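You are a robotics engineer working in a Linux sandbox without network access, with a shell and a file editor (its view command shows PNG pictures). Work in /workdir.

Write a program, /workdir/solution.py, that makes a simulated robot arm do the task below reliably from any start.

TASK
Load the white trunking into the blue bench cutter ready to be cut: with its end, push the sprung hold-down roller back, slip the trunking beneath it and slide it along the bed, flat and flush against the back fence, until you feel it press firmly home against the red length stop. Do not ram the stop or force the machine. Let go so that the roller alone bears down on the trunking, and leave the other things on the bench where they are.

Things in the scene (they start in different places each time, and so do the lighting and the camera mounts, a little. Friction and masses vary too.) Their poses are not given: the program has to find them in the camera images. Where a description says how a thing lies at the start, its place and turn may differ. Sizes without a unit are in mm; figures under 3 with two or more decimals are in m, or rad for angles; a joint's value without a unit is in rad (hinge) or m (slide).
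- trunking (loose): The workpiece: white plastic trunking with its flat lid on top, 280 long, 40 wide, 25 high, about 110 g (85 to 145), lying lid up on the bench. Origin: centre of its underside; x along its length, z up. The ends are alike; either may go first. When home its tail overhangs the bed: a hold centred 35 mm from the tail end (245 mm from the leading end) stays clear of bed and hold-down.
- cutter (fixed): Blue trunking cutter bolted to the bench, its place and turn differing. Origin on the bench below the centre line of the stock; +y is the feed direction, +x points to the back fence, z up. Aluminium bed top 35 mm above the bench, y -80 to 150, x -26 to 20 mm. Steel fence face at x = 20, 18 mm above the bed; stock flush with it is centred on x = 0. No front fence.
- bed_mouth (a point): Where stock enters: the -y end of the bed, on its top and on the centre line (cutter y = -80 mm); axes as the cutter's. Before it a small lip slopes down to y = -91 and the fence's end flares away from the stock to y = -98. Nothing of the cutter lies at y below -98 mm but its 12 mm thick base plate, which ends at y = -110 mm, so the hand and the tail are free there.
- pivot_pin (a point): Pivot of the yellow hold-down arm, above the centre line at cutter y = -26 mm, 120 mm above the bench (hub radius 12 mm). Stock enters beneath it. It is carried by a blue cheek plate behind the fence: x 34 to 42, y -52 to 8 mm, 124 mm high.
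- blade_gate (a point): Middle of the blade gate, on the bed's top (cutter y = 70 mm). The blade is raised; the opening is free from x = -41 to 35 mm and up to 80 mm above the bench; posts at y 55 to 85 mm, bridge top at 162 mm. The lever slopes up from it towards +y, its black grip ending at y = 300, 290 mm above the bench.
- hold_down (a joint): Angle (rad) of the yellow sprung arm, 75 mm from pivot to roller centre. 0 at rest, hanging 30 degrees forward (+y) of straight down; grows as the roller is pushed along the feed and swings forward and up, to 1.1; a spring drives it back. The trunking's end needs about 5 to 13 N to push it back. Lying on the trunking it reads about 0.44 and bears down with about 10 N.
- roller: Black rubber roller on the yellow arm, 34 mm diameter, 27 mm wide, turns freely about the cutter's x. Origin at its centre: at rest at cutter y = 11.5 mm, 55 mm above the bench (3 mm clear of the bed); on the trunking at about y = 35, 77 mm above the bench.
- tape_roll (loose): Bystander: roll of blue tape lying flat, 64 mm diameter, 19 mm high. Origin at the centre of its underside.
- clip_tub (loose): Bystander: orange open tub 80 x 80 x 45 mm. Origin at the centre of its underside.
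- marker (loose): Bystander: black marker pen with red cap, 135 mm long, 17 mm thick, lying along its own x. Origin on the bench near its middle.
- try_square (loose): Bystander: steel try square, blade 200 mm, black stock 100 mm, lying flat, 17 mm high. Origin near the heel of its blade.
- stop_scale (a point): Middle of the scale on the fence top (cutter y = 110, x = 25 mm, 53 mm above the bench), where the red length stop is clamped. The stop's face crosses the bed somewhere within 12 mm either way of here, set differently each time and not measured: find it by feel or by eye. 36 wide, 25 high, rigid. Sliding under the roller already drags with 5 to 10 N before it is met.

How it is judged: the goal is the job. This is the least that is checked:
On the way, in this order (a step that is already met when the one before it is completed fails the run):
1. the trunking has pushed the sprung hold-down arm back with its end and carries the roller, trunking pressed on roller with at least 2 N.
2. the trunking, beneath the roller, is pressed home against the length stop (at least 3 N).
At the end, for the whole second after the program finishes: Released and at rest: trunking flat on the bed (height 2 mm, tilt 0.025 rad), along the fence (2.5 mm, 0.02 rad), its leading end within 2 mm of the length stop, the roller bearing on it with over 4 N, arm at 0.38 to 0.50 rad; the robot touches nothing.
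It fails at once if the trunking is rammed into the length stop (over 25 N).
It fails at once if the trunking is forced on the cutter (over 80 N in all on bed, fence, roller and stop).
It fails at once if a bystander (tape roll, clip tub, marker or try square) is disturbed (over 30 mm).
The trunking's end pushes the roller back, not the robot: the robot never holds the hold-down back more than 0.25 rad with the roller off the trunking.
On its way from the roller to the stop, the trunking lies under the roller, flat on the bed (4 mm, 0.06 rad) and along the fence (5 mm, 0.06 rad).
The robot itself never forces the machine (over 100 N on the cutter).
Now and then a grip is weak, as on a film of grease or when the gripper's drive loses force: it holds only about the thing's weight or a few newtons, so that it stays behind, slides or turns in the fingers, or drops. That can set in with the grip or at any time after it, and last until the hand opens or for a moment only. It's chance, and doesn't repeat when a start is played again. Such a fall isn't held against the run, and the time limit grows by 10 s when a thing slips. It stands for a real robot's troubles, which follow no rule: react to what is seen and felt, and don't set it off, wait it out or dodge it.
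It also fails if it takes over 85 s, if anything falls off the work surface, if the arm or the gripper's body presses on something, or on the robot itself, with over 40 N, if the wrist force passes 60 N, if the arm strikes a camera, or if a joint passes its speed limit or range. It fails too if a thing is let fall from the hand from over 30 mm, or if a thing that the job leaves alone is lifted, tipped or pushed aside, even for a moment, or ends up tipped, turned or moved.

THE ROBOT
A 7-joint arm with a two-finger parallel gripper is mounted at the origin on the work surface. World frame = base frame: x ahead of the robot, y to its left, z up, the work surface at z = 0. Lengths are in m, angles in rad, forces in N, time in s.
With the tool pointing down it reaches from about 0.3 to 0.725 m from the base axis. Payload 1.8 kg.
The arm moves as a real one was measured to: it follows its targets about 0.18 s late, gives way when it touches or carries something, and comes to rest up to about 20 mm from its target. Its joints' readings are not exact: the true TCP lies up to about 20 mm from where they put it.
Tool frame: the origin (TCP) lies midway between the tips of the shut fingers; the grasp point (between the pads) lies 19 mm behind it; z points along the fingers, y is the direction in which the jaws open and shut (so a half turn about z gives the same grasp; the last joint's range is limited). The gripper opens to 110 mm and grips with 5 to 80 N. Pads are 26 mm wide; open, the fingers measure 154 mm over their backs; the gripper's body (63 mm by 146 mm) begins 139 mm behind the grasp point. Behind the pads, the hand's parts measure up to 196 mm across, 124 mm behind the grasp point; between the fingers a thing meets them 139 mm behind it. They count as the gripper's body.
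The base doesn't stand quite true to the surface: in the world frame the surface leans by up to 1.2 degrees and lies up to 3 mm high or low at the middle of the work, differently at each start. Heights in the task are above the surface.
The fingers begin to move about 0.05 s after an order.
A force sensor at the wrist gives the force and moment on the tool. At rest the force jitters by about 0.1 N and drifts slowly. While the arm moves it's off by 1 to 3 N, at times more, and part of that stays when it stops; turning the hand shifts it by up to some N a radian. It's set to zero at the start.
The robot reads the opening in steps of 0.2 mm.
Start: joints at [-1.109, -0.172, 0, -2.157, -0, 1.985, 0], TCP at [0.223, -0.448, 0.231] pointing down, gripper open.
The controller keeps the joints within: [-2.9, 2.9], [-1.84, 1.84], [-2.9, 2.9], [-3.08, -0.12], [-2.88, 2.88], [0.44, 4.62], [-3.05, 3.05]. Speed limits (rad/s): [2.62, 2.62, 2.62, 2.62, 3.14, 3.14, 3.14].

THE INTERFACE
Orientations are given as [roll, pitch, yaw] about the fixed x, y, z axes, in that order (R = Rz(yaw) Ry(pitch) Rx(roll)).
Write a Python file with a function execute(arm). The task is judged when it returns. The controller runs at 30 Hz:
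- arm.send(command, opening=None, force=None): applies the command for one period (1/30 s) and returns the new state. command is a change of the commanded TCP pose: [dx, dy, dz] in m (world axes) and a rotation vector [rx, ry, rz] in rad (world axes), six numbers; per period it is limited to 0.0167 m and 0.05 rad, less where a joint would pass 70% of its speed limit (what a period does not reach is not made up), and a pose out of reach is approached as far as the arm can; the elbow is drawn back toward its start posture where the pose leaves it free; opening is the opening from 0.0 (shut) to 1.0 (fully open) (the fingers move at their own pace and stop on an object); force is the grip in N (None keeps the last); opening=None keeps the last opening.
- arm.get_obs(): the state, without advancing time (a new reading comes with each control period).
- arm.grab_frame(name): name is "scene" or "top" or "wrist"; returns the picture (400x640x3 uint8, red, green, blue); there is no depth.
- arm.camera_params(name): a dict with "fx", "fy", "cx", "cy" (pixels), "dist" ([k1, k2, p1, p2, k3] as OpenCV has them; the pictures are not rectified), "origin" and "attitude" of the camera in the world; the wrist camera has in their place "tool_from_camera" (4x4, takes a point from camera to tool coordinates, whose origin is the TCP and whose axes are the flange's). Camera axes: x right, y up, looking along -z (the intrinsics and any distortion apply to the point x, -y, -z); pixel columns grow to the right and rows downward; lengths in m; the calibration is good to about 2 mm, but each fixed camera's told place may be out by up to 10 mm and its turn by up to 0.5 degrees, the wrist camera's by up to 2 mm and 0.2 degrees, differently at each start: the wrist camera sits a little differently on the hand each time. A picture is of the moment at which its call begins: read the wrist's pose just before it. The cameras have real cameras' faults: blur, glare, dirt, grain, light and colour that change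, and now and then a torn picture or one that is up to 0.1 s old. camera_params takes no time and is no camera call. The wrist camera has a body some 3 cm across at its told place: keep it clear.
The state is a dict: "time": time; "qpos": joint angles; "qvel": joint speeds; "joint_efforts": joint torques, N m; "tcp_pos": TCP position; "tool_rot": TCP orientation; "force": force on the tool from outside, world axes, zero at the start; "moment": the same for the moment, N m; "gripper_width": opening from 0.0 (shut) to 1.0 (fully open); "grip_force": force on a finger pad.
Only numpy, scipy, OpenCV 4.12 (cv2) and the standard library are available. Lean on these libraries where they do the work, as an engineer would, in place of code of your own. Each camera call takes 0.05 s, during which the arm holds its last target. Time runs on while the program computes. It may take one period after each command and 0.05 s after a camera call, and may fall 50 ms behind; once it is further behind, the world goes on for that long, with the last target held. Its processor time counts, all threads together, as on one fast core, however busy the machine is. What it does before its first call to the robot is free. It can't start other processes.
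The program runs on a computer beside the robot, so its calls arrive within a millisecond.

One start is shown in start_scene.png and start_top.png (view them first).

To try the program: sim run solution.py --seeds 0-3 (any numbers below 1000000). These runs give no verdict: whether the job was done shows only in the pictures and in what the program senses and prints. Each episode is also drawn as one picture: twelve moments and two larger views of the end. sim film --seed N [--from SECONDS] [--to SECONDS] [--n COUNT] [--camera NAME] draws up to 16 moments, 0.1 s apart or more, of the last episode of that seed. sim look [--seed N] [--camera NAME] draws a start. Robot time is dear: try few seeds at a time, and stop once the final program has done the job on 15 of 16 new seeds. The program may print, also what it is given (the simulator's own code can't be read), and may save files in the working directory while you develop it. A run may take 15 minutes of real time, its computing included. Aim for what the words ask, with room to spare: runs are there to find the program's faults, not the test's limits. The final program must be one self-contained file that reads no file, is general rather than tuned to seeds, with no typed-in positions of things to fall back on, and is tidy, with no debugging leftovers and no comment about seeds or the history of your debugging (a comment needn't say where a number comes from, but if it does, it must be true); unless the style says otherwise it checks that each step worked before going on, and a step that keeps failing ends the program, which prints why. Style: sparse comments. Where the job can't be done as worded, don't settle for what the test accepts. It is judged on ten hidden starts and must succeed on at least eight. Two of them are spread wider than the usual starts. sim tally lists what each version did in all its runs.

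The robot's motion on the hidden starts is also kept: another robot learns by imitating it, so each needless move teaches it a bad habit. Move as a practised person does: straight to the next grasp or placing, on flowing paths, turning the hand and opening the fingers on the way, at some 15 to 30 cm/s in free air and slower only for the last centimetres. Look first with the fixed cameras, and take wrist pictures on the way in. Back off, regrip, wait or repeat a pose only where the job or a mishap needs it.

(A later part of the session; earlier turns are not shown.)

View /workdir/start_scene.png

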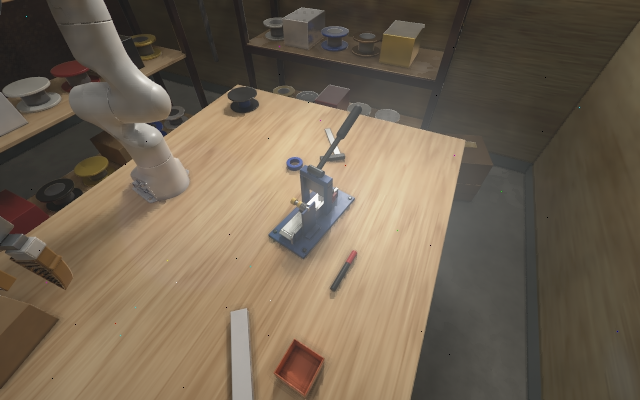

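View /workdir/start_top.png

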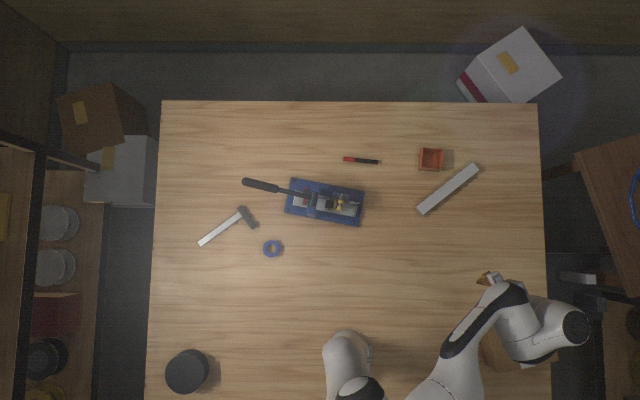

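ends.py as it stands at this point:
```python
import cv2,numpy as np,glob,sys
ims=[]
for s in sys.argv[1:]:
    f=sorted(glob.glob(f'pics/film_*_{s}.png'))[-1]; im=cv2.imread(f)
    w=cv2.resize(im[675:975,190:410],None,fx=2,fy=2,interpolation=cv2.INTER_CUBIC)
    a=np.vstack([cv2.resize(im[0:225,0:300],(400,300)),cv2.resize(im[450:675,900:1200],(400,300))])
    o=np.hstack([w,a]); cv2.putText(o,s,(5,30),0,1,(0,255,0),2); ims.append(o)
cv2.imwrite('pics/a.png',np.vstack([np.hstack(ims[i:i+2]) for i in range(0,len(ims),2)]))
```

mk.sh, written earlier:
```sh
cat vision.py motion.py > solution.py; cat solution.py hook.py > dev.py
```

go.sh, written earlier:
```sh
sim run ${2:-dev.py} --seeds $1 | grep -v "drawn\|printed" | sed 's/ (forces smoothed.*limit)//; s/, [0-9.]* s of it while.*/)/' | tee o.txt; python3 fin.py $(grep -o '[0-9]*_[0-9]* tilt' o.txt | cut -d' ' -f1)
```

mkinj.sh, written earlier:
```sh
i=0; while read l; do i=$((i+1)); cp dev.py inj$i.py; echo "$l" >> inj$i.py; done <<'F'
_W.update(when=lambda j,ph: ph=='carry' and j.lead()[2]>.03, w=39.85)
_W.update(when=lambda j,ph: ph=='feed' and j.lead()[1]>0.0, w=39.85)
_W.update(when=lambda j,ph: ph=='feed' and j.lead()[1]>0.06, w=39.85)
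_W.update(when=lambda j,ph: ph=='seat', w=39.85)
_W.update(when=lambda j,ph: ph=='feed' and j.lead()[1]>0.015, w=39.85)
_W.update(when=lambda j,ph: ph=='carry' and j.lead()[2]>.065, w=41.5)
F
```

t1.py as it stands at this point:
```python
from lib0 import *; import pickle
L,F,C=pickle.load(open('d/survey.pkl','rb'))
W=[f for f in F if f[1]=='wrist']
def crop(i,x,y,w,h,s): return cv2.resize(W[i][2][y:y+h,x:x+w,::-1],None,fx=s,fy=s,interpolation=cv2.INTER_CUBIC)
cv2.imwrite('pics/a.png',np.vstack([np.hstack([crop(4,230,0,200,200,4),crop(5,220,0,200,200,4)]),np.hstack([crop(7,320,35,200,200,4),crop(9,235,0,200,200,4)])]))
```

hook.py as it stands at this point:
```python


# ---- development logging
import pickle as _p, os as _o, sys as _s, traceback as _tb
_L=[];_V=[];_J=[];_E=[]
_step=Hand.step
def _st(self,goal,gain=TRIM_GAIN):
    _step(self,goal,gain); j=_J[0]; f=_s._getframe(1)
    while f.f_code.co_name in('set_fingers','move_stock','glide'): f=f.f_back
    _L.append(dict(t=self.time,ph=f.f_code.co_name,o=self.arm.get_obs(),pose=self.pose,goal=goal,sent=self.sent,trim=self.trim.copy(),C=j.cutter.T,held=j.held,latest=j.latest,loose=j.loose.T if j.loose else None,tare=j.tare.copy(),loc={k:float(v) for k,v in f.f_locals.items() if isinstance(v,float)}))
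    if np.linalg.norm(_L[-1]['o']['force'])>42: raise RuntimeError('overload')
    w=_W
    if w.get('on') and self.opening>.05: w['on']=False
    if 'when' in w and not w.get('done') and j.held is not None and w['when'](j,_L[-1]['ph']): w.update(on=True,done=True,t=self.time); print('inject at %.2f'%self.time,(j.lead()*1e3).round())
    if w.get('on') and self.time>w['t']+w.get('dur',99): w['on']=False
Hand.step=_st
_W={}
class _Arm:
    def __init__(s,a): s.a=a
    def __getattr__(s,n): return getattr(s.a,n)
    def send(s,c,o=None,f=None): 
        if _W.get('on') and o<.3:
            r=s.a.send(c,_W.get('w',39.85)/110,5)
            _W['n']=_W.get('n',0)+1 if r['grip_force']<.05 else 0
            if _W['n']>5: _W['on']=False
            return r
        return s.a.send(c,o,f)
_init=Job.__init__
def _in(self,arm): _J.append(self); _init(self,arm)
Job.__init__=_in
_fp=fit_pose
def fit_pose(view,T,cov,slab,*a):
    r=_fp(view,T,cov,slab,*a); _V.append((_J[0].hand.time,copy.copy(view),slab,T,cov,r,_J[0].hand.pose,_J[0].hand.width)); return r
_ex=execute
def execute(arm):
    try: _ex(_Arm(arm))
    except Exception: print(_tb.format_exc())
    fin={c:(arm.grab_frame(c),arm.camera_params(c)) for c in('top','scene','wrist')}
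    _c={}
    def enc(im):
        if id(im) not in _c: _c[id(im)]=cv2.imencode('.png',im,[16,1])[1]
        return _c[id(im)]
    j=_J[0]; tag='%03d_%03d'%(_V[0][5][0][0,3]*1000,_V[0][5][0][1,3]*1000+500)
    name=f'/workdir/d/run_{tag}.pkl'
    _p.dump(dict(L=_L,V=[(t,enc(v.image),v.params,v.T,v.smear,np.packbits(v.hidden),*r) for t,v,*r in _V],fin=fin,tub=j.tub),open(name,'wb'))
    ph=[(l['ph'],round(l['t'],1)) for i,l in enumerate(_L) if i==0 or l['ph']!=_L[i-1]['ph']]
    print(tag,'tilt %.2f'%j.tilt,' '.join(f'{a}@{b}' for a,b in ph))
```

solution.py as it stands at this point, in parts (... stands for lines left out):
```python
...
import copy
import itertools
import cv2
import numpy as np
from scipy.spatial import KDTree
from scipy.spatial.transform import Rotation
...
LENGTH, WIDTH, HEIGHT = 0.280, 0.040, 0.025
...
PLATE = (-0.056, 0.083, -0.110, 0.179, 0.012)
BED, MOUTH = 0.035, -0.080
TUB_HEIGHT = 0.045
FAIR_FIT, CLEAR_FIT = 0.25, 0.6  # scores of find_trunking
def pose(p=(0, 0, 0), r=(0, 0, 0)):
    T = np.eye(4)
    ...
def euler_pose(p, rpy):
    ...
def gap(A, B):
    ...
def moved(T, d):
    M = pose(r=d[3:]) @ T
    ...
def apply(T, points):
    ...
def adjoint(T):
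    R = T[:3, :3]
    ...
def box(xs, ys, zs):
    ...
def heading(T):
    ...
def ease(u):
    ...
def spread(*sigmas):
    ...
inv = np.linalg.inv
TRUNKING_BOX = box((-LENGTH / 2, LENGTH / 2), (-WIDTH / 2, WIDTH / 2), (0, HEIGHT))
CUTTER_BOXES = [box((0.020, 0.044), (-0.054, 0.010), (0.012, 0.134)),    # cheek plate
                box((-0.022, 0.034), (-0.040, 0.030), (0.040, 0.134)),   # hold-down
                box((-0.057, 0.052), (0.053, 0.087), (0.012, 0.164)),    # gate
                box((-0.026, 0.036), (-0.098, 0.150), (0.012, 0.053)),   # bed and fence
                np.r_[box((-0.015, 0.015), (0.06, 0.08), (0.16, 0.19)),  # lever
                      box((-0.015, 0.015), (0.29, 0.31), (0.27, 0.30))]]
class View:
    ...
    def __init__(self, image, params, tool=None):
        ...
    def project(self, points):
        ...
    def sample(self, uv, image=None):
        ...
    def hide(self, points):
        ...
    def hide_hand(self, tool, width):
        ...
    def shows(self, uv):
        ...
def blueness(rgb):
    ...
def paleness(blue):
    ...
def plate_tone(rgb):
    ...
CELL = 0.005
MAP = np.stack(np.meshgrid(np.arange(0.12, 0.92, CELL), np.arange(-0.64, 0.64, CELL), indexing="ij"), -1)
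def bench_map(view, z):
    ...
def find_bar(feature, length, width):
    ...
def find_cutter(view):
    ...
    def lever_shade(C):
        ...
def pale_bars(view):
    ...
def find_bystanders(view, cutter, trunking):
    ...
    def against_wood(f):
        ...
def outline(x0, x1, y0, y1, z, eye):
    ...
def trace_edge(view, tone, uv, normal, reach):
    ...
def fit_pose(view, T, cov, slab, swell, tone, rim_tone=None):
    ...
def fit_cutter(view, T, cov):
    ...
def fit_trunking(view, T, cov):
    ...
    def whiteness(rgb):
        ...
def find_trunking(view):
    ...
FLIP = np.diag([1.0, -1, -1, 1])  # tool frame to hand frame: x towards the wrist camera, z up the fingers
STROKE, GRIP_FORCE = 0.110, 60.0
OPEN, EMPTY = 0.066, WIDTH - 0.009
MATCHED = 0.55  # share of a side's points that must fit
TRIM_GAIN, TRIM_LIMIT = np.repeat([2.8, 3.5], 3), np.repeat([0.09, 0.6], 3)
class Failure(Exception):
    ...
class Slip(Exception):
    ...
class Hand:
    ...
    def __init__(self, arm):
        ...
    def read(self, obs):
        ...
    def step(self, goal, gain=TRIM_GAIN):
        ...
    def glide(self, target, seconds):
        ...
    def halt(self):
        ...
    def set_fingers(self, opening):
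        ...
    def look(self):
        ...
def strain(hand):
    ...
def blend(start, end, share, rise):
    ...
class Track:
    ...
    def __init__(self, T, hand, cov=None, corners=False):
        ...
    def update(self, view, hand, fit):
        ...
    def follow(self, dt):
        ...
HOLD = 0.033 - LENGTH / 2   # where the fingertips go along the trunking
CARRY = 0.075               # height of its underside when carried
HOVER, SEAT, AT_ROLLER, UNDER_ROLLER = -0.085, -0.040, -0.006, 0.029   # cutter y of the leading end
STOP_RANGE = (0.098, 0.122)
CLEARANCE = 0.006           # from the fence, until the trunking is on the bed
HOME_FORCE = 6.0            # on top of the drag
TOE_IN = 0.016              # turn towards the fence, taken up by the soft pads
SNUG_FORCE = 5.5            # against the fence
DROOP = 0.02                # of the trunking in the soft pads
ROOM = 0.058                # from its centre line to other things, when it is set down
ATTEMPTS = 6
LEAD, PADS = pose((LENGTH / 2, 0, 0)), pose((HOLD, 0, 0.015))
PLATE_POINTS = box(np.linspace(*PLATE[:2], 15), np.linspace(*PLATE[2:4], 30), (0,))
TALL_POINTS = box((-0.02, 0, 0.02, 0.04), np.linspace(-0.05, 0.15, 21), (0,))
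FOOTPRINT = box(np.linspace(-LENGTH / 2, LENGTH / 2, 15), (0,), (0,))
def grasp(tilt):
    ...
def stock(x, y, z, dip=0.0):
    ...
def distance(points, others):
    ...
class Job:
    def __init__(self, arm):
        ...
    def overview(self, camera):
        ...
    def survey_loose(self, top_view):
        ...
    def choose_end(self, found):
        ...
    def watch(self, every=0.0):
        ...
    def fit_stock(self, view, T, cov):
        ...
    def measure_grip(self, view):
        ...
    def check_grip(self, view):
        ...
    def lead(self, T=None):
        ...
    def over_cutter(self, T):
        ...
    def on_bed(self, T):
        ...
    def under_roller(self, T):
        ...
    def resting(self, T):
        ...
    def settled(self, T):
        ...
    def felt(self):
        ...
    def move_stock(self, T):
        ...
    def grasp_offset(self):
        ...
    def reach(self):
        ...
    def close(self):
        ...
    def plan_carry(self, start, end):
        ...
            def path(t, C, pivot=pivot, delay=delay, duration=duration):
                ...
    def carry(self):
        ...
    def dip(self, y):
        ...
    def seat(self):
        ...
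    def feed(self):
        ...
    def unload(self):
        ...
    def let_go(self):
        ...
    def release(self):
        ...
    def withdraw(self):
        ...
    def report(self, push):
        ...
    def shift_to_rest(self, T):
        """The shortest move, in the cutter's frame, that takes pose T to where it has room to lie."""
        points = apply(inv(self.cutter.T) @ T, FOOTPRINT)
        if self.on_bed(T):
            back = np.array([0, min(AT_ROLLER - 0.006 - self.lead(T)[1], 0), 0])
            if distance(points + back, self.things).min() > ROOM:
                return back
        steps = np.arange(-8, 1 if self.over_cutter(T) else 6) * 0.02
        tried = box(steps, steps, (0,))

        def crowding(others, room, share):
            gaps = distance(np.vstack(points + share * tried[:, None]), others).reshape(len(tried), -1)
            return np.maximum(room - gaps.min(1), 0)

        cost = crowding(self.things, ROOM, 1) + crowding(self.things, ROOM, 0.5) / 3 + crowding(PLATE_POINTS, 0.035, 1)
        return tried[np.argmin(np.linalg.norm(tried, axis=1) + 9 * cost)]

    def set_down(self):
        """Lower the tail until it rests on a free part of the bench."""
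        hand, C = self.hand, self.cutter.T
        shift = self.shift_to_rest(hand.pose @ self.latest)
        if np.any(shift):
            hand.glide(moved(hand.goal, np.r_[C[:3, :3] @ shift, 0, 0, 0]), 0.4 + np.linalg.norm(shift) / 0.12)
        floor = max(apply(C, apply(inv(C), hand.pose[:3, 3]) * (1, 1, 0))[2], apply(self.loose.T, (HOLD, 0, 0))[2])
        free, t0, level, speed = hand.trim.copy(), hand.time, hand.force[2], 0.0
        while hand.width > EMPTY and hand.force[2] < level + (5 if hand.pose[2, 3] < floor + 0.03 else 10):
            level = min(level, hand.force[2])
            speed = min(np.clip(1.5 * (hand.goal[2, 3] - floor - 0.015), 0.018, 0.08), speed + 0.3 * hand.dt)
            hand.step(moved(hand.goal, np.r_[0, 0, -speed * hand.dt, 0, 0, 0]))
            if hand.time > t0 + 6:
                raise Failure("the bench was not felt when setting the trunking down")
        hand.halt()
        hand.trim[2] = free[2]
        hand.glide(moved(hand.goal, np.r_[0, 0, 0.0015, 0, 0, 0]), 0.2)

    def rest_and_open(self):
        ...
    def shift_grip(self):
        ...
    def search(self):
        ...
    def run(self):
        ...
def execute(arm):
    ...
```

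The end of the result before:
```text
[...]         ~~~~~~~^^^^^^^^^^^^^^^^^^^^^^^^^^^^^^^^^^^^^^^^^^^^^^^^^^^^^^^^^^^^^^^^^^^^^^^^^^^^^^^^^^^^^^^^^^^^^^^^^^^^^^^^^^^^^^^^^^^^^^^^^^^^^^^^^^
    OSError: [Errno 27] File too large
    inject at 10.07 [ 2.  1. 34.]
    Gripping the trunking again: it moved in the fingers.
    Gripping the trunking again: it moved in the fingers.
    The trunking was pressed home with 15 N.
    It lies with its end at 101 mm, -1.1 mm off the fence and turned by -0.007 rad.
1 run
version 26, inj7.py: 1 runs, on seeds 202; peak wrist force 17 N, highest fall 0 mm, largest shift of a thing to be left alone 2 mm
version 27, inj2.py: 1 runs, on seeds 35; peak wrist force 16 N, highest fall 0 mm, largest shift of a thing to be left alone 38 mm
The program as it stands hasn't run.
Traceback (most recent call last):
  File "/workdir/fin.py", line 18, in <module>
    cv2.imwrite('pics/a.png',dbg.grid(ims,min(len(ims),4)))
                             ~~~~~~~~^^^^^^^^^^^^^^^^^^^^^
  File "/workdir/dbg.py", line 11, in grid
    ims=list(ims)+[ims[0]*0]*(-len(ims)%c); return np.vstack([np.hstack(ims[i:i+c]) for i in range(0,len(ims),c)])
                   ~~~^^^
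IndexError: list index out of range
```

```bash
cd /workdir && sim film --seed 35 --from 9.8 --to 17.3 --n 16; python3 - <<'E'
from solution import *; import pickle,dbg
D=pickle.load(open('d/run_638_625.pkl','rb')); fr={}
for t,im,p,T,*_ in D['V']:
    if 3<t<13.3: fr[t]=im
ims=[]
for t in list(fr)[::2]:
    im=cv2.imdecode(fr[t],1)[:300,120:520,::-1].copy(); cv2.putText(im,'%.2f'%t,(5,25),0,.8,(255,255,255),2); ims.append(im)
cv2.imwrite('pics/a.png',dbg.grid(ims[:20],5))
for l in D['L']:
    if 5<l['t']<12 and round(l['t']*30)%6==0 and l['held'] is not None: print('%.2f'%l['t'],l['ph'],(inv(l['C'])@l['pose']@l['latest']@LEAD)[:3,3].round(3),((l['o']['force']-l['tare'])).round(1))
t,im,p,*_=D['V'][0]; v=View(cv2.imdecode(im,1),p); C=D['L'][0]['C']; th,tub=find_bystanders(v,C,D['L'][0]['loose']); th=apply(inv(C),th); m=th[(abs(th[:,0]-.03)<.1)&(th[:,1]<-.1)&(th[:,1]>-.35)]; print(m[m[:,1].argmin()],m[m[:,1].argmax()])
E
ls -t pics | head -3
```

View /workdir/pics/a.png

View /workdir/pics/part_6_35.png

```text
picture: /workdir/pics/part_6_35.png
5.21 carry [ 0.022 -0.36   0.073] [-0.9 -0.2 -1.3]
5.39 carry [ 0.02  -0.321  0.082] [-1.5 -0.8 -1.1]
5.81 set_down [ 0.016 -0.263  0.012] [ 3.9 -0.9 -0.2]
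6.01 set_down [ 0.011 -0.274  0.01 ] [ 0.3 -0.5 -0.8]
6.21 set_down [ 0.005 -0.294  0.013] [-0.1 -0.2 -1.1]
6.41 set_down [ 0.    -0.314  0.019] [ 0.2 -0.9 -1.2]
6.61 set_down [ 0.    -0.332  0.019] [-0.2 -1.6 -1.3]
6.81 set_down [ 0.001 -0.344  0.014] [ 0.1 -1.9 -0.9]
7.01 set_down [ 0.002 -0.345  0.008] [ 0.1 -1.5 -0.4]
7.21 set_down [ 0.    -0.339  0.001] [ 0.7 -1.7  0.7]
7.41 set_down [-0.002 -0.337 -0.011] [-0.4 -1.9  0.6]
7.61 set_down [-0.002 -0.339 -0.022] [-1.4 -1.9  1.4]
7.81 set_down [-0.    -0.341 -0.03 ] [-1.9 -1.9  2.2]
8.01 set_down [ 0.002 -0.342 -0.036] [-2.  -1.4  2.6]
8.21 set_down [ 0.003 -0.343 -0.041] [-1.8 -1.7  2.8]
8.41 set_down [ 0.002 -0.343 -0.046] [-1.9 -1.3  2.7]
8.61 set_down [ 0.003 -0.343 -0.05 ] [-2. -2.  3.]
8.81 set_down [ 0.003 -0.343 -0.054] [-2.2 -1.6  2.6]
9.01 set_down [ 0.004 -0.343 -0.058] [-2.1 -1.8  3.3]
9.21 set_down [ 0.004 -0.343 -0.061] [-4.3 -1.5  9.2]
9.41 set_down [ 0.004 -0.343 -0.06 ] [-1.9 -1.7  3.1]
10.81 carry [ 0.009 -0.334  0.002] [ 0.1 -0.5 -0.7]
10.99 carry [ 0.008 -0.338  0.006] [-0.4 -0.8 -2.1]
11.81 carry [ 0.001 -0.313  0.085] [-1.  -1.2 -0.7]
11.99 carry [-0.002 -0.268  0.086] [-1.2 -2.  -1.2]
[ 6.34055226e-03 -2.57372454e-01 -1.33655209e-04] [ 7.21347939e-02 -1.48188583e-01 -1.40846918e-04]
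a.png
part_6_35.png
film_80_35.png
```

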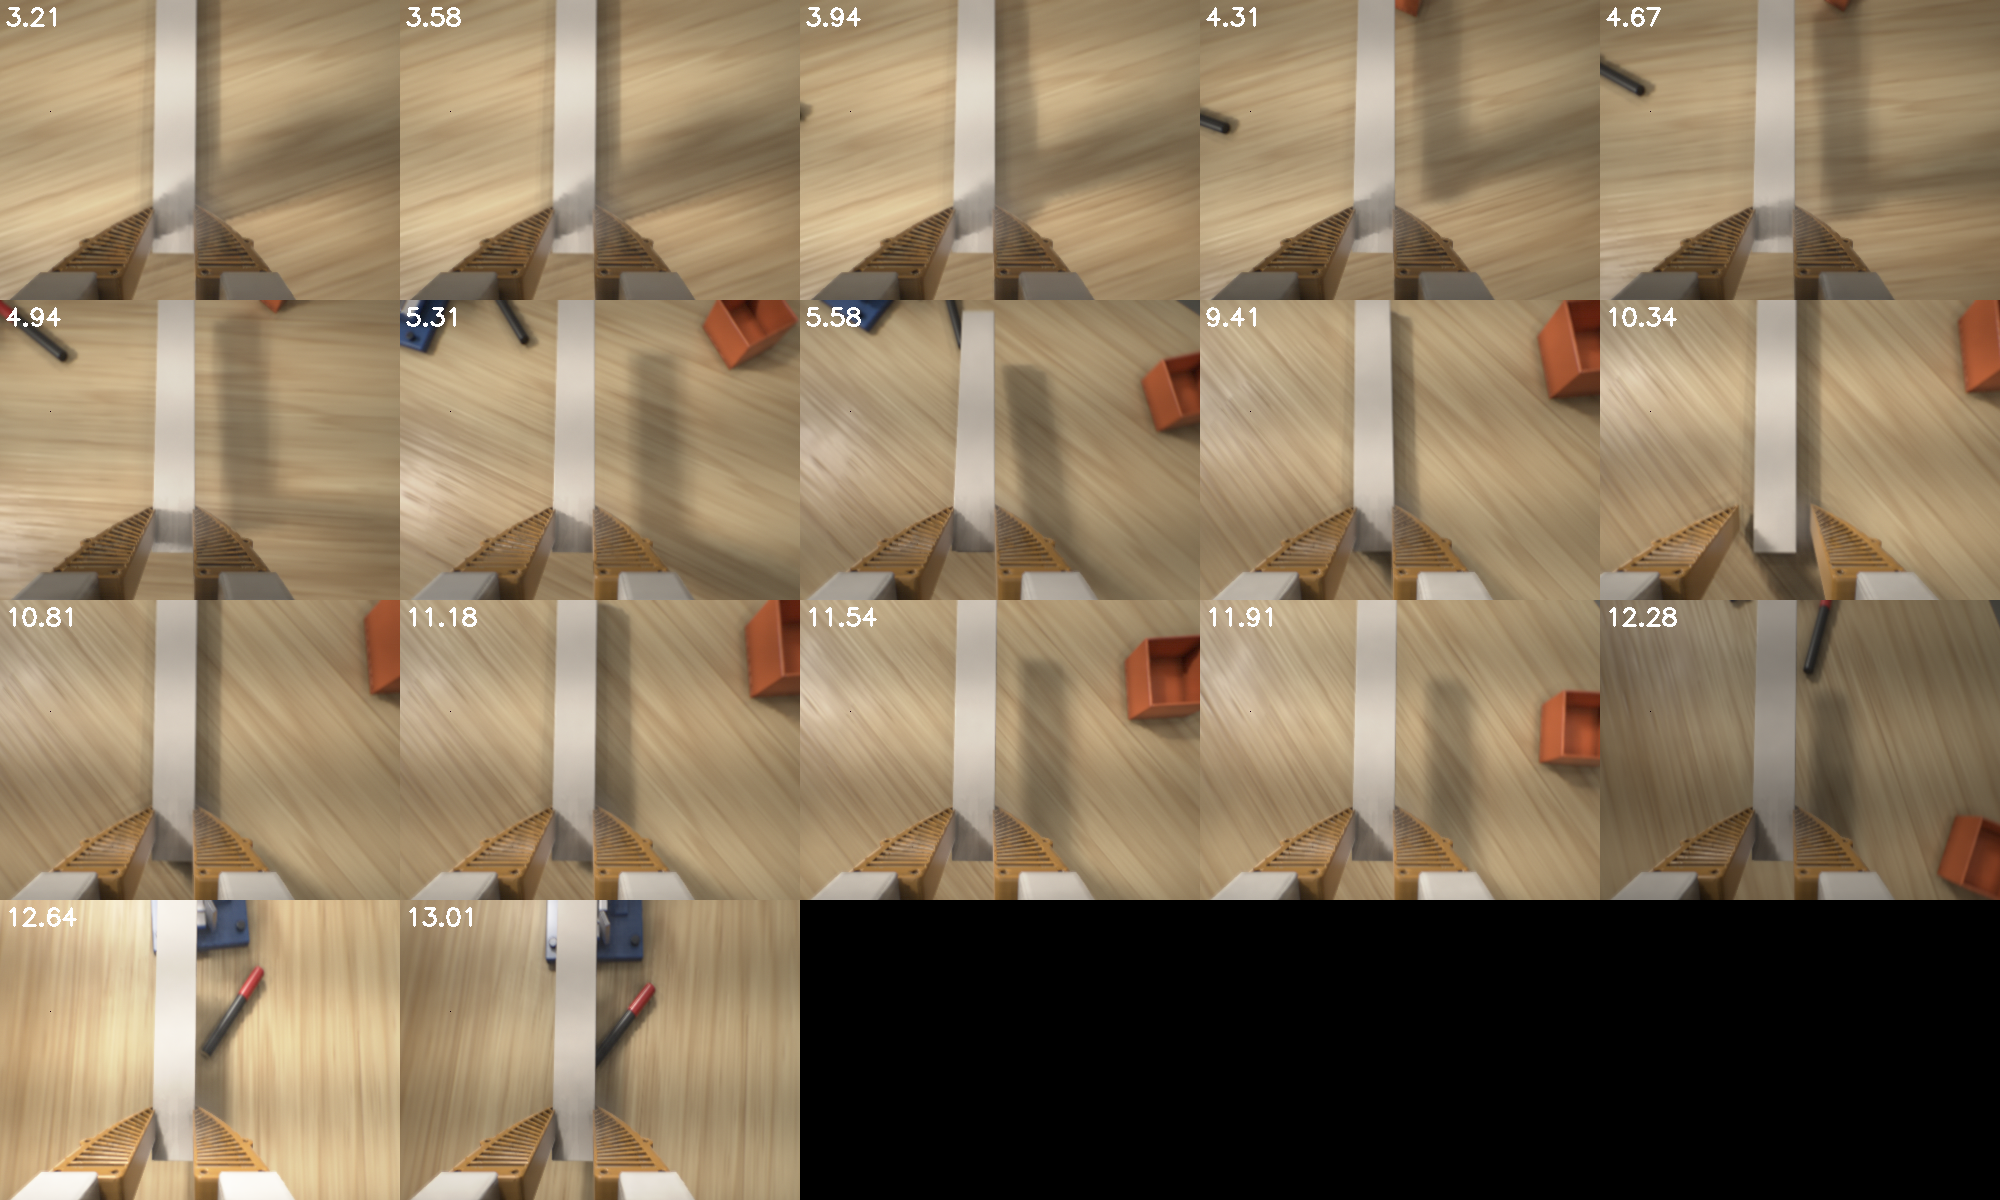

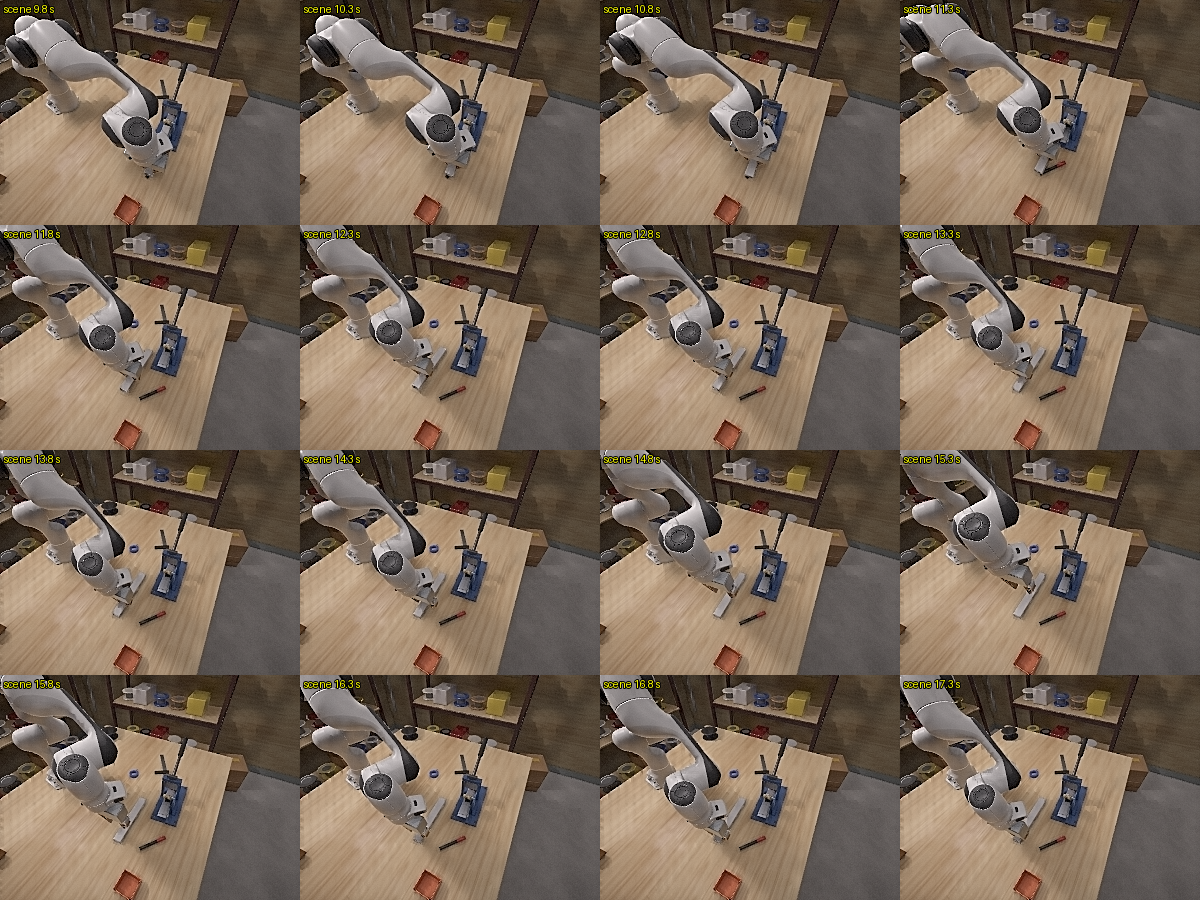

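```bash
cd /workdir && python3 - <<'E'
s=open('motion.py').read()
a='''        points = apply(inv(self.cutter.T) @ T, FOOTPRINT)
        if self.on_bed(T):
            back = np.array([0, min(AT_ROLLER - 0.006 - self.lead(T)[1], 0), 0])
            if distance(points + back, self.things).min() > ROOM:
                return back
'''
assert a in s
s=s.replace(a,'''        if self.on_bed(T):
            return np.array([0, min(AT_ROLLER - 0.006 - self.lead(T)[1], 0), 0])
        points = apply(inv(self.cutter.T) @ T, FOOTPRINT)
''').replace('"""Lower the tail until it rests on a free part of the bench."""','"""Lower the tail until it rests."""')
open('motion.py','w').write(s)
E
sed -i 's/enc(v.image),v.params/enc(v.image) if t<22 else None,v.params/' hook.py; sh mk.sh; sh mkinj.sh; sh go.sh 35 inj2.py; sim tally | tail -2; sim film --seed 35 --from 9.8 --to 17.3 --n 16
```

```text
seed 35: ran (27.31 s)
  peaks: {'wrist_N': 20.7, 'joint_speed': 0.51}
    inject at 9.97 [ 2.  1. 33.]
    Gripping the trunking again: it moved in the fingers.
    The trunking was pressed home with 20 N.
    It lies with its end at 101 mm, 0.1 mm off the fence and turned by -0.014 rad.
    672_603 tilt 0.20 reach@0.3 close@3.8 carry@4.1 seat@6.1 feed@7.4 unload@10.3 set_down@10.4 search@12.1 reach@13.2 close@15.3 seat@15.5 feed@16.9 unload@22.8 let_go@23.2 withdraw@23.6
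1 run
672_603 lead [  0.4 100.2] mid x -0.6 yaw -8 | pressed y 102.0 push end 20.0 drag 13.2 padx [-0.7  2.3] padz [34.5 39. ] Fx -2.7 Fz 0.5..5.7 v90 43 T 24.4
version 28, inj2.py: 1 runs, on seeds 35; peak wrist force 21 N, highest fall 0 mm, largest shift of a thing to be left alone 3 mm
The program as it stands hasn't run.
picture: /workdir/pics/part_7_35.png
```

```bash
cd /workdir && md5sum solution.py; sim run solution.py --seeds 400-407 | sed 's/ (forces smoothed.*limit)//' | grep -v "printed\|drawn"; python3 ends.py $(seq 400 407); sim tally | tail -1
```

View /workdir/pics/a.png

```text
b83d3146c661cd248f2fe1aae88f5767  solution.py
seed 400: ran (15.84 s, 0.09 s of it while the program computed)
  peaks: {'wrist_N': 15.07, 'joint_speed': 0.47}
    The trunking was pressed home with 13 N.
    It lies with its end at 105 mm, 0.2 mm off the fence and turned by -0.007 rad.
seed 401: ran (17.87 s, 0.12 s of it while the program computed)
  peaks: {'wrist_N': 14.98, 'joint_speed': 0.47}
    The trunking was pressed home with 13 N.
    It lies with its end at 118 mm, -0.5 mm off the fence and turned by -0.004 rad.
seed 402: ran (17.54 s, 0.11 s of it while the program computed)
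  peaks: {'wrist_N': 21.94, 'joint_speed': 0.43}
    The trunking was pressed home with 20 N.
    It lies with its end at 117 mm, 0.3 mm off the fence and turned by -0.005 rad.
seed 403: ran (15.75 s, 0.15 s of it while the program computed)
  peaks: {'wrist_N': 16.81, 'joint_speed': 0.47}
    The trunking was pressed home with 15 N.
    It lies with its end at 111 mm, 0.4 mm off the fence and turned by 0.002 rad.
seed 404: ran (17.39 s, 0.12 s of it while the program computed)
  peaks: {'wrist_N': 19.39, 'joint_speed': 0.52}
    The trunking was pressed home with 18 N.
    It lies with its end at 106 mm, 0.5 mm off the fence and turned by -0.007 rad.
seed 405: ran (16.92 s, 0.09 s of it while the program computed)
  peaks: {'wrist_N': 17.34, 'joint_speed': 0.42}
    The trunking was pressed home with 15 N.
    It lies with its end at 111 mm, -0.8 mm off the fence and turned by -0.003 rad.
seed 406: ran (16.77 s, 0.15 s of it while the program computed)
  peaks: {'wrist_N': 15.44, 'joint_speed': 0.41}
    The trunking was pressed home with 13 N.
    It lies with its end at 122 mm, -0.1 mm off the fence and turned by -0.006 rad.
seed 407: ran (23.36 s, 0.12 s of it while the program computed)
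  peaks: {'wrist_N': 16.81, 'joint_speed': 0.57}
    Gripping the trunking again: it moved in the fingers.
    The trunking was pressed home with 15 N.
    It lies with its end at 99 mm, -0.7 mm off the fence and turned by -0.003 rad.
8 run
version 29, solution.py as it stands: 8 runs, on seeds 400-407; peak wrist force 22 N, highest fall 0 mm, largest shift of a thing to be left alone 0 mm
```

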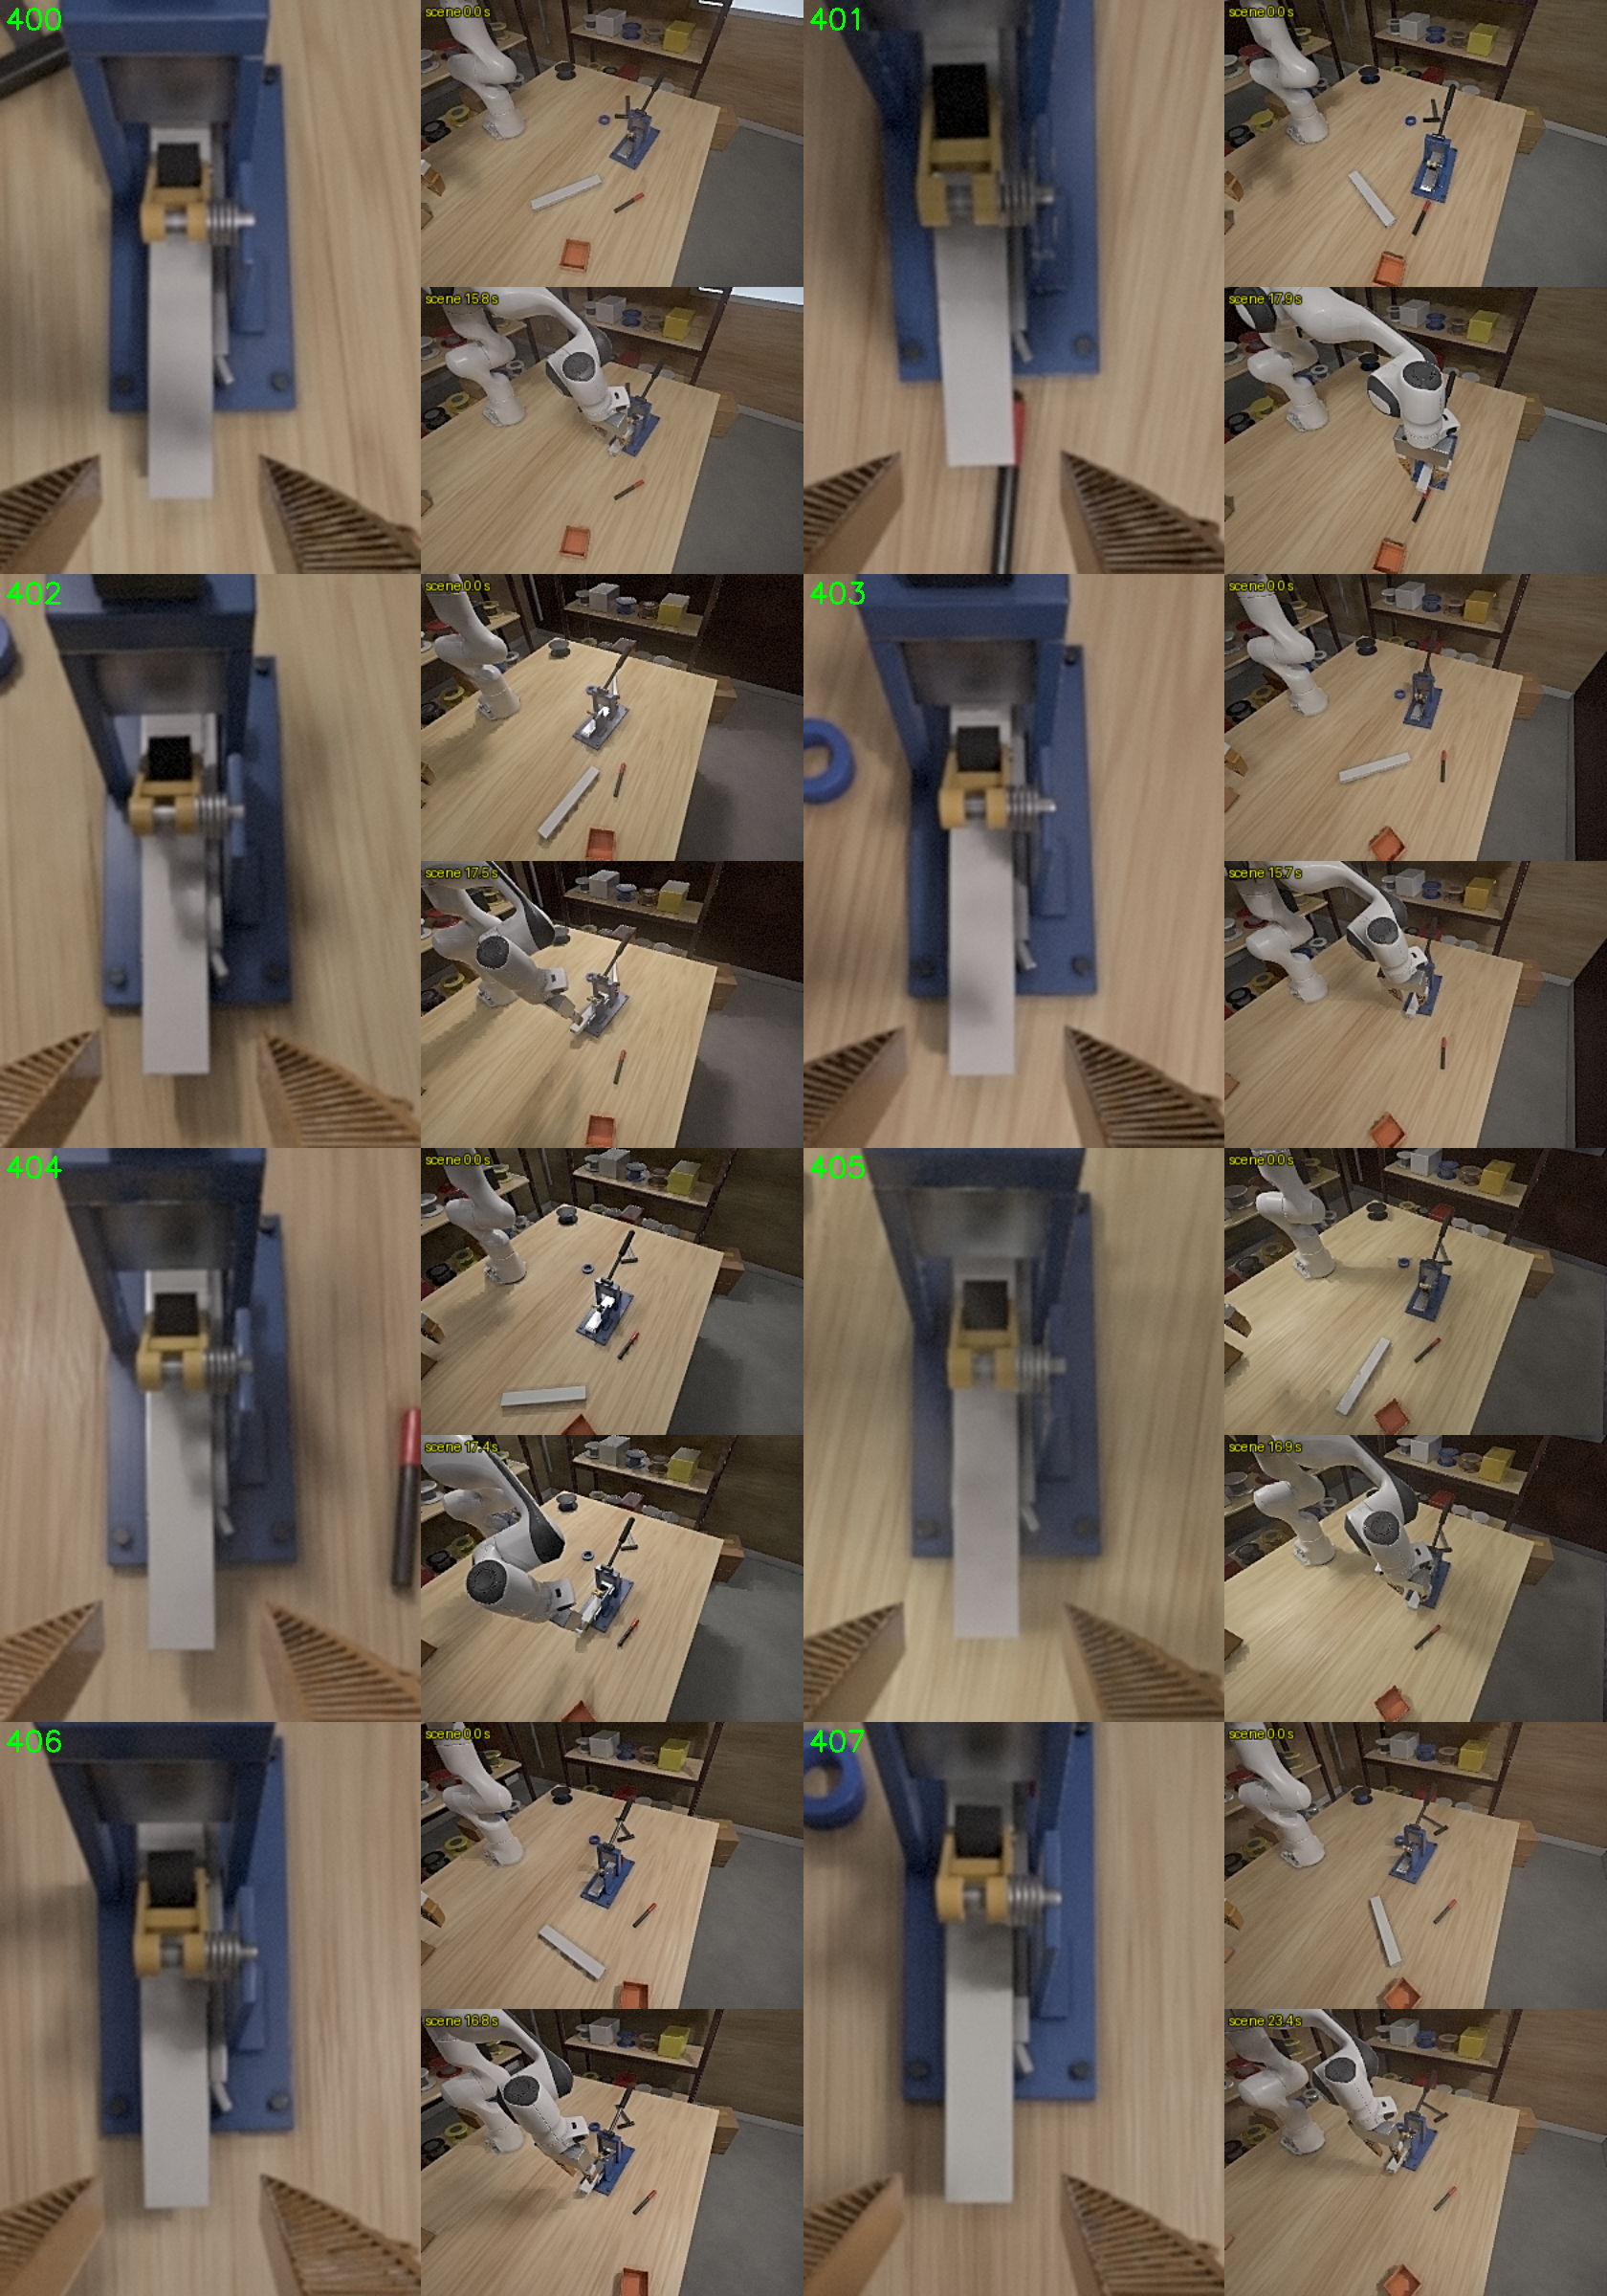

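```bash
cd /workdir && sim run solution.py --seeds 408-415 | sed 's/ (forces smoothed.*limit)//' | grep -v "printed\|drawn"; python3 ends.py $(seq 408 415); sim tally | tail -1; md5sum solution.py; grep -n "^import\|^from" solution.py
```

View /workdir/pics/a.png

```text
seed 408: ran (15.61 s, 0.07 s of it while the program computed)
  peaks: {'wrist_N': 19.47, 'joint_speed': 0.55}
    The trunking was pressed home with 15 N.
    It lies with its end at 107 mm, -0.0 mm off the fence and turned by -0.003 rad.
seed 409: ran (20.37 s, 0.12 s of it while the program computed)
  peaks: {'wrist_N': 15.1, 'joint_speed': 0.46}
    Gripping the trunking again: it left the fingers.
    The trunking was pressed home with 13 N.
    It lies with its end at 106 mm, -0.2 mm off the fence and turned by -0.001 rad.
seed 410: ran (15.56 s, 0.07 s of it while the program computed)
  peaks: {'wrist_N': 15.88, 'joint_speed': 0.45}
    The trunking was pressed home with 14 N.
    It lies with its end at 100 mm, -1.5 mm off the fence and turned by -0.006 rad.
seed 411: ran (16.97 s, 0.11 s of it while the program computed)
  peaks: {'wrist_N': 14.58, 'joint_speed': 0.47}
    The trunking was pressed home with 13 N.
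    It lies with its end at 118 mm, -0.7 mm off the fence and turned by -0.008 rad.
seed 412: ran (17.15 s, 0.15 s of it while the program computed)
  peaks: {'wrist_N': 18.78, 'joint_speed': 0.59}
    The trunking was pressed home with 16 N.
    It lies with its end at 112 mm, -0.9 mm off the fence and turned by -0.009 rad.
seed 413: ran (17.01 s, 0.06 s of it while the program computed)
  peaks: {'wrist_N': 18.53, 'joint_speed': 0.47}
    The trunking was pressed home with 13 N.
    It lies with its end at 121 mm, 0.2 mm off the fence and turned by -0.003 rad.
seed 414: ran (17.08 s, 0.07 s of it while the program computed)
  peaks: {'wrist_N': 16.92, 'joint_speed': 0.45}
    The trunking was pressed home with 15 N.
    It lies with its end at 107 mm, -0.6 mm off the fence and turned by -0.005 rad.
seed 415: ran (17.91 s, 0.09 s of it while the program computed)
  peaks: {'wrist_N': 17.64, 'joint_speed': 0.59}
    The trunking was pressed home with 15 N.
    It lies with its end at 117 mm, 0.2 mm off the fence and turned by -0.002 rad.
8 run
version 29, solution.py as it stands: 16 runs, on seeds 400-415; peak wrist force 22 N, highest fall 0 mm, largest shift of a thing to be left alone 0 mm
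b83d3146c661cd248f2fe1aae88f5767  solution.py
2:import copy
3:import itertools
5:import cv2
6:import numpy as np
7:from scipy.spatial import KDTree
8:from scipy.spatial.transform import Rotation
```

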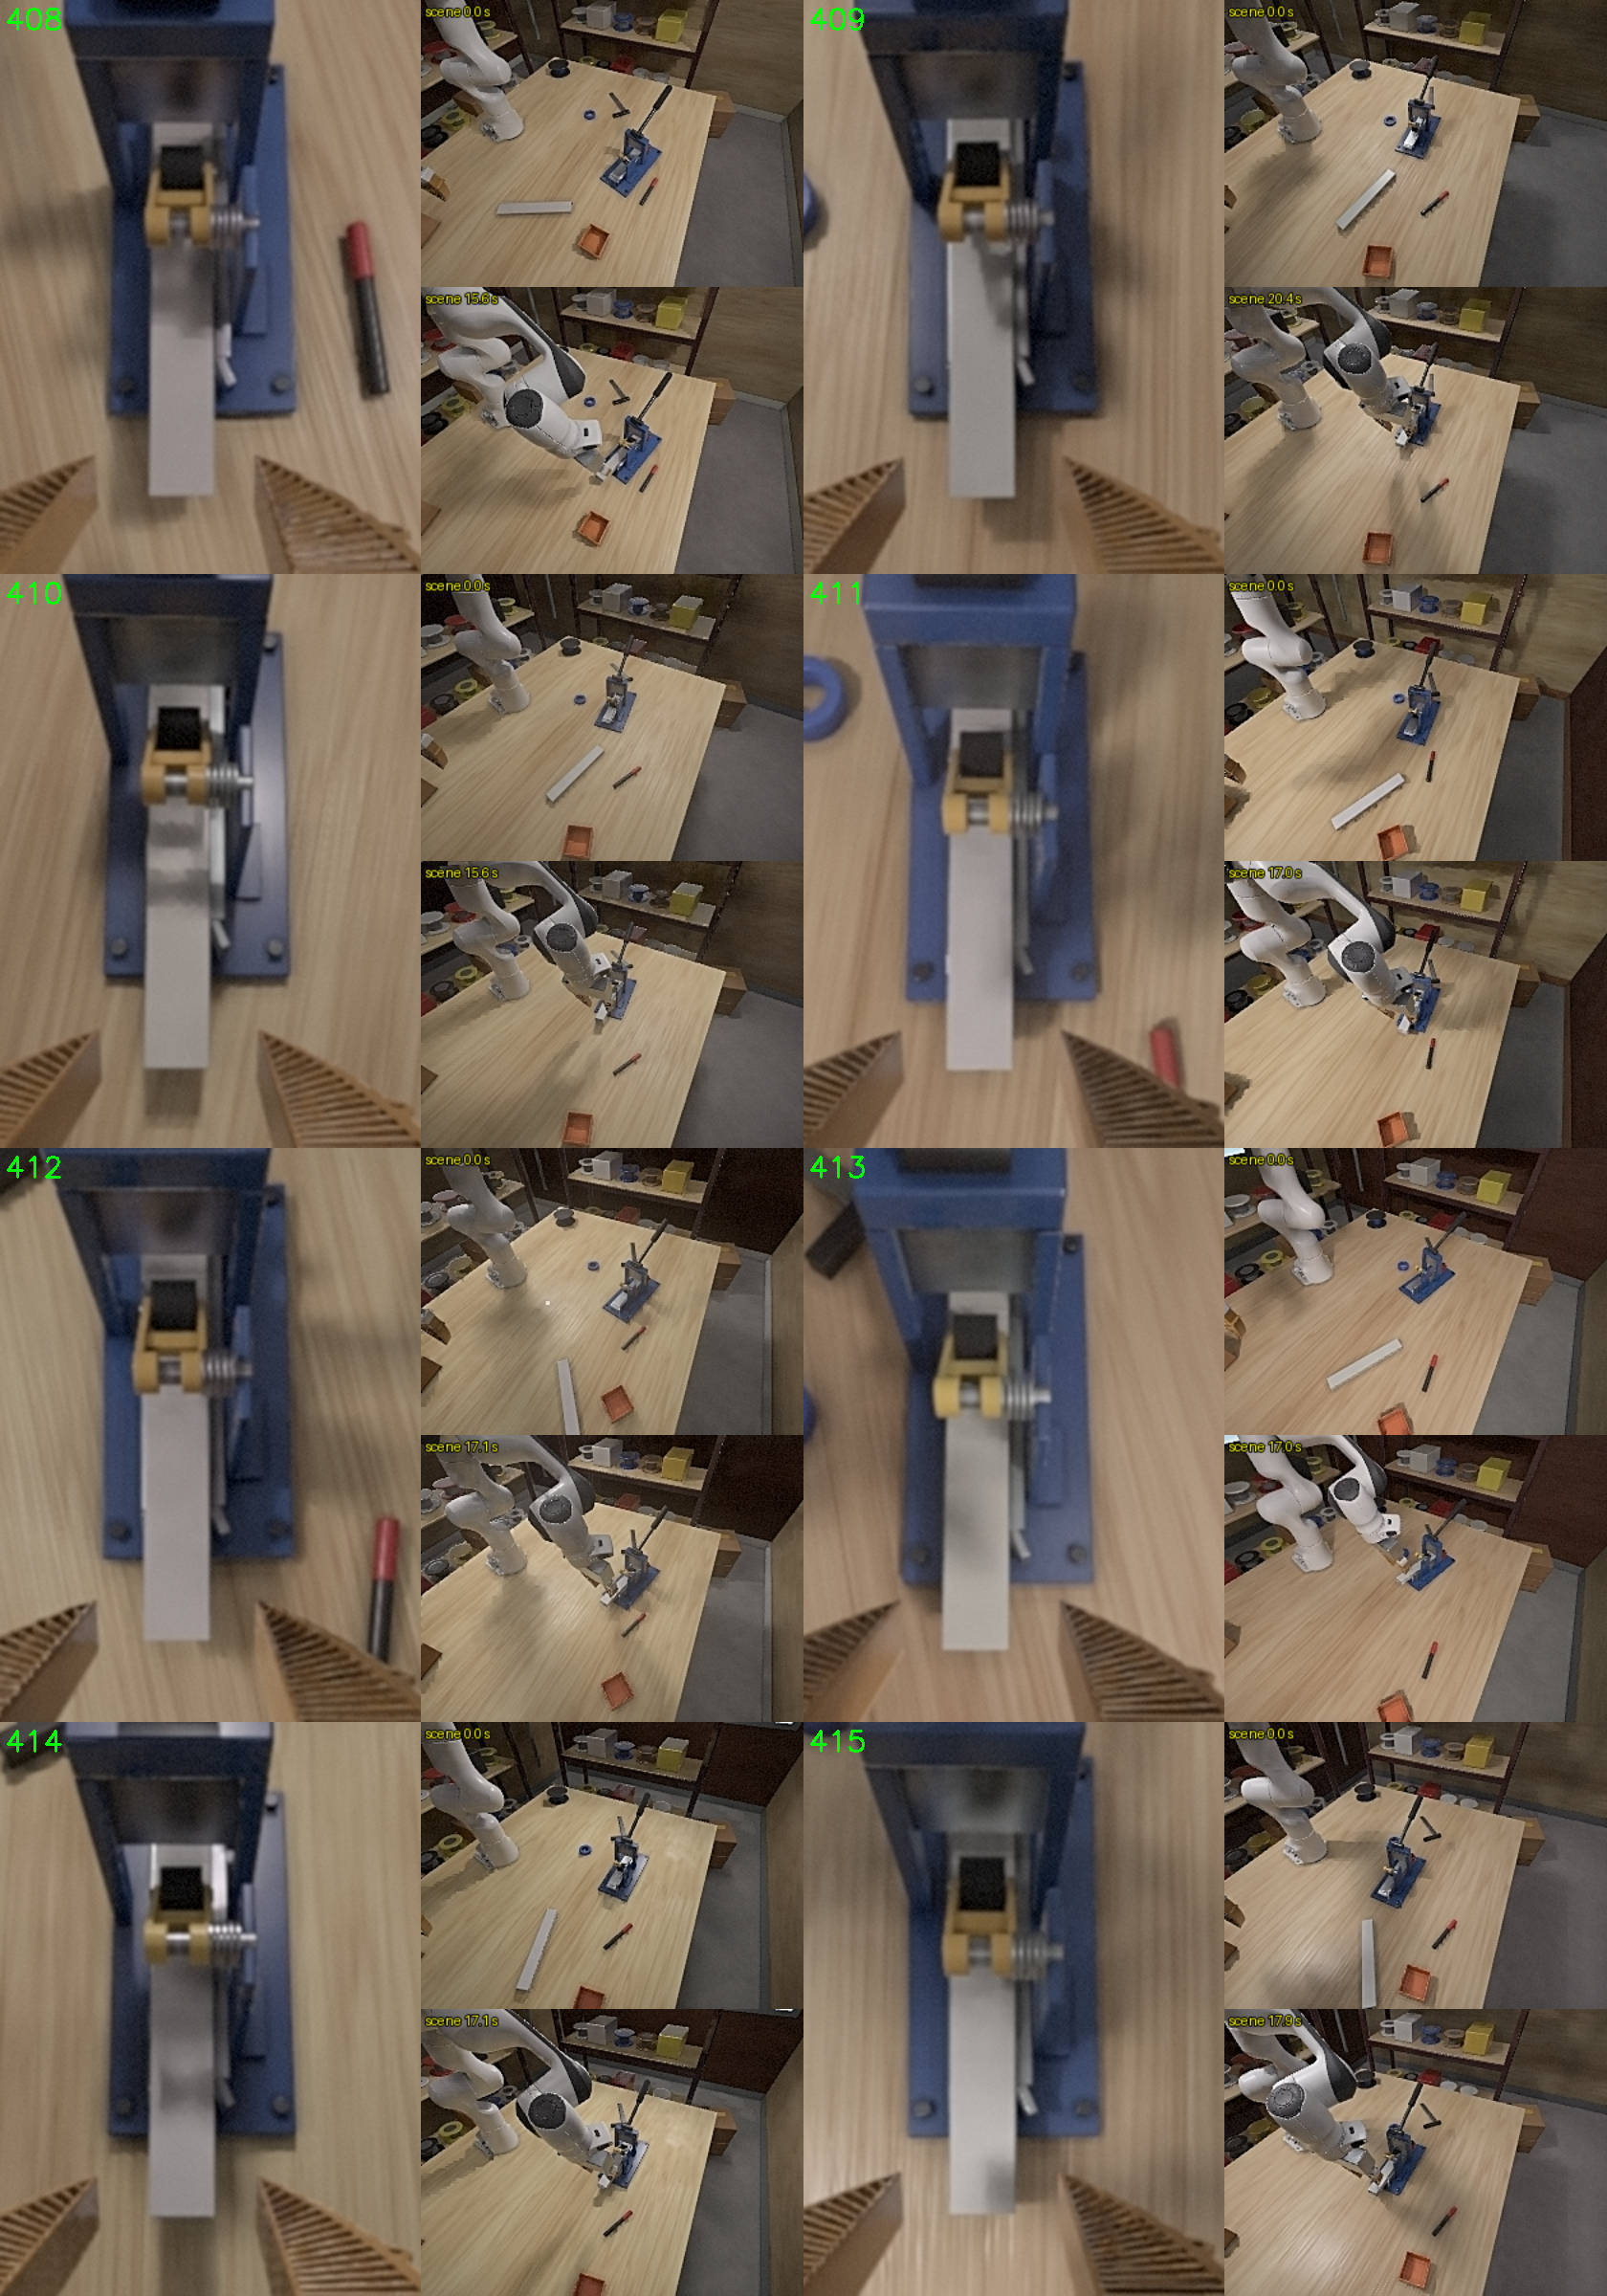

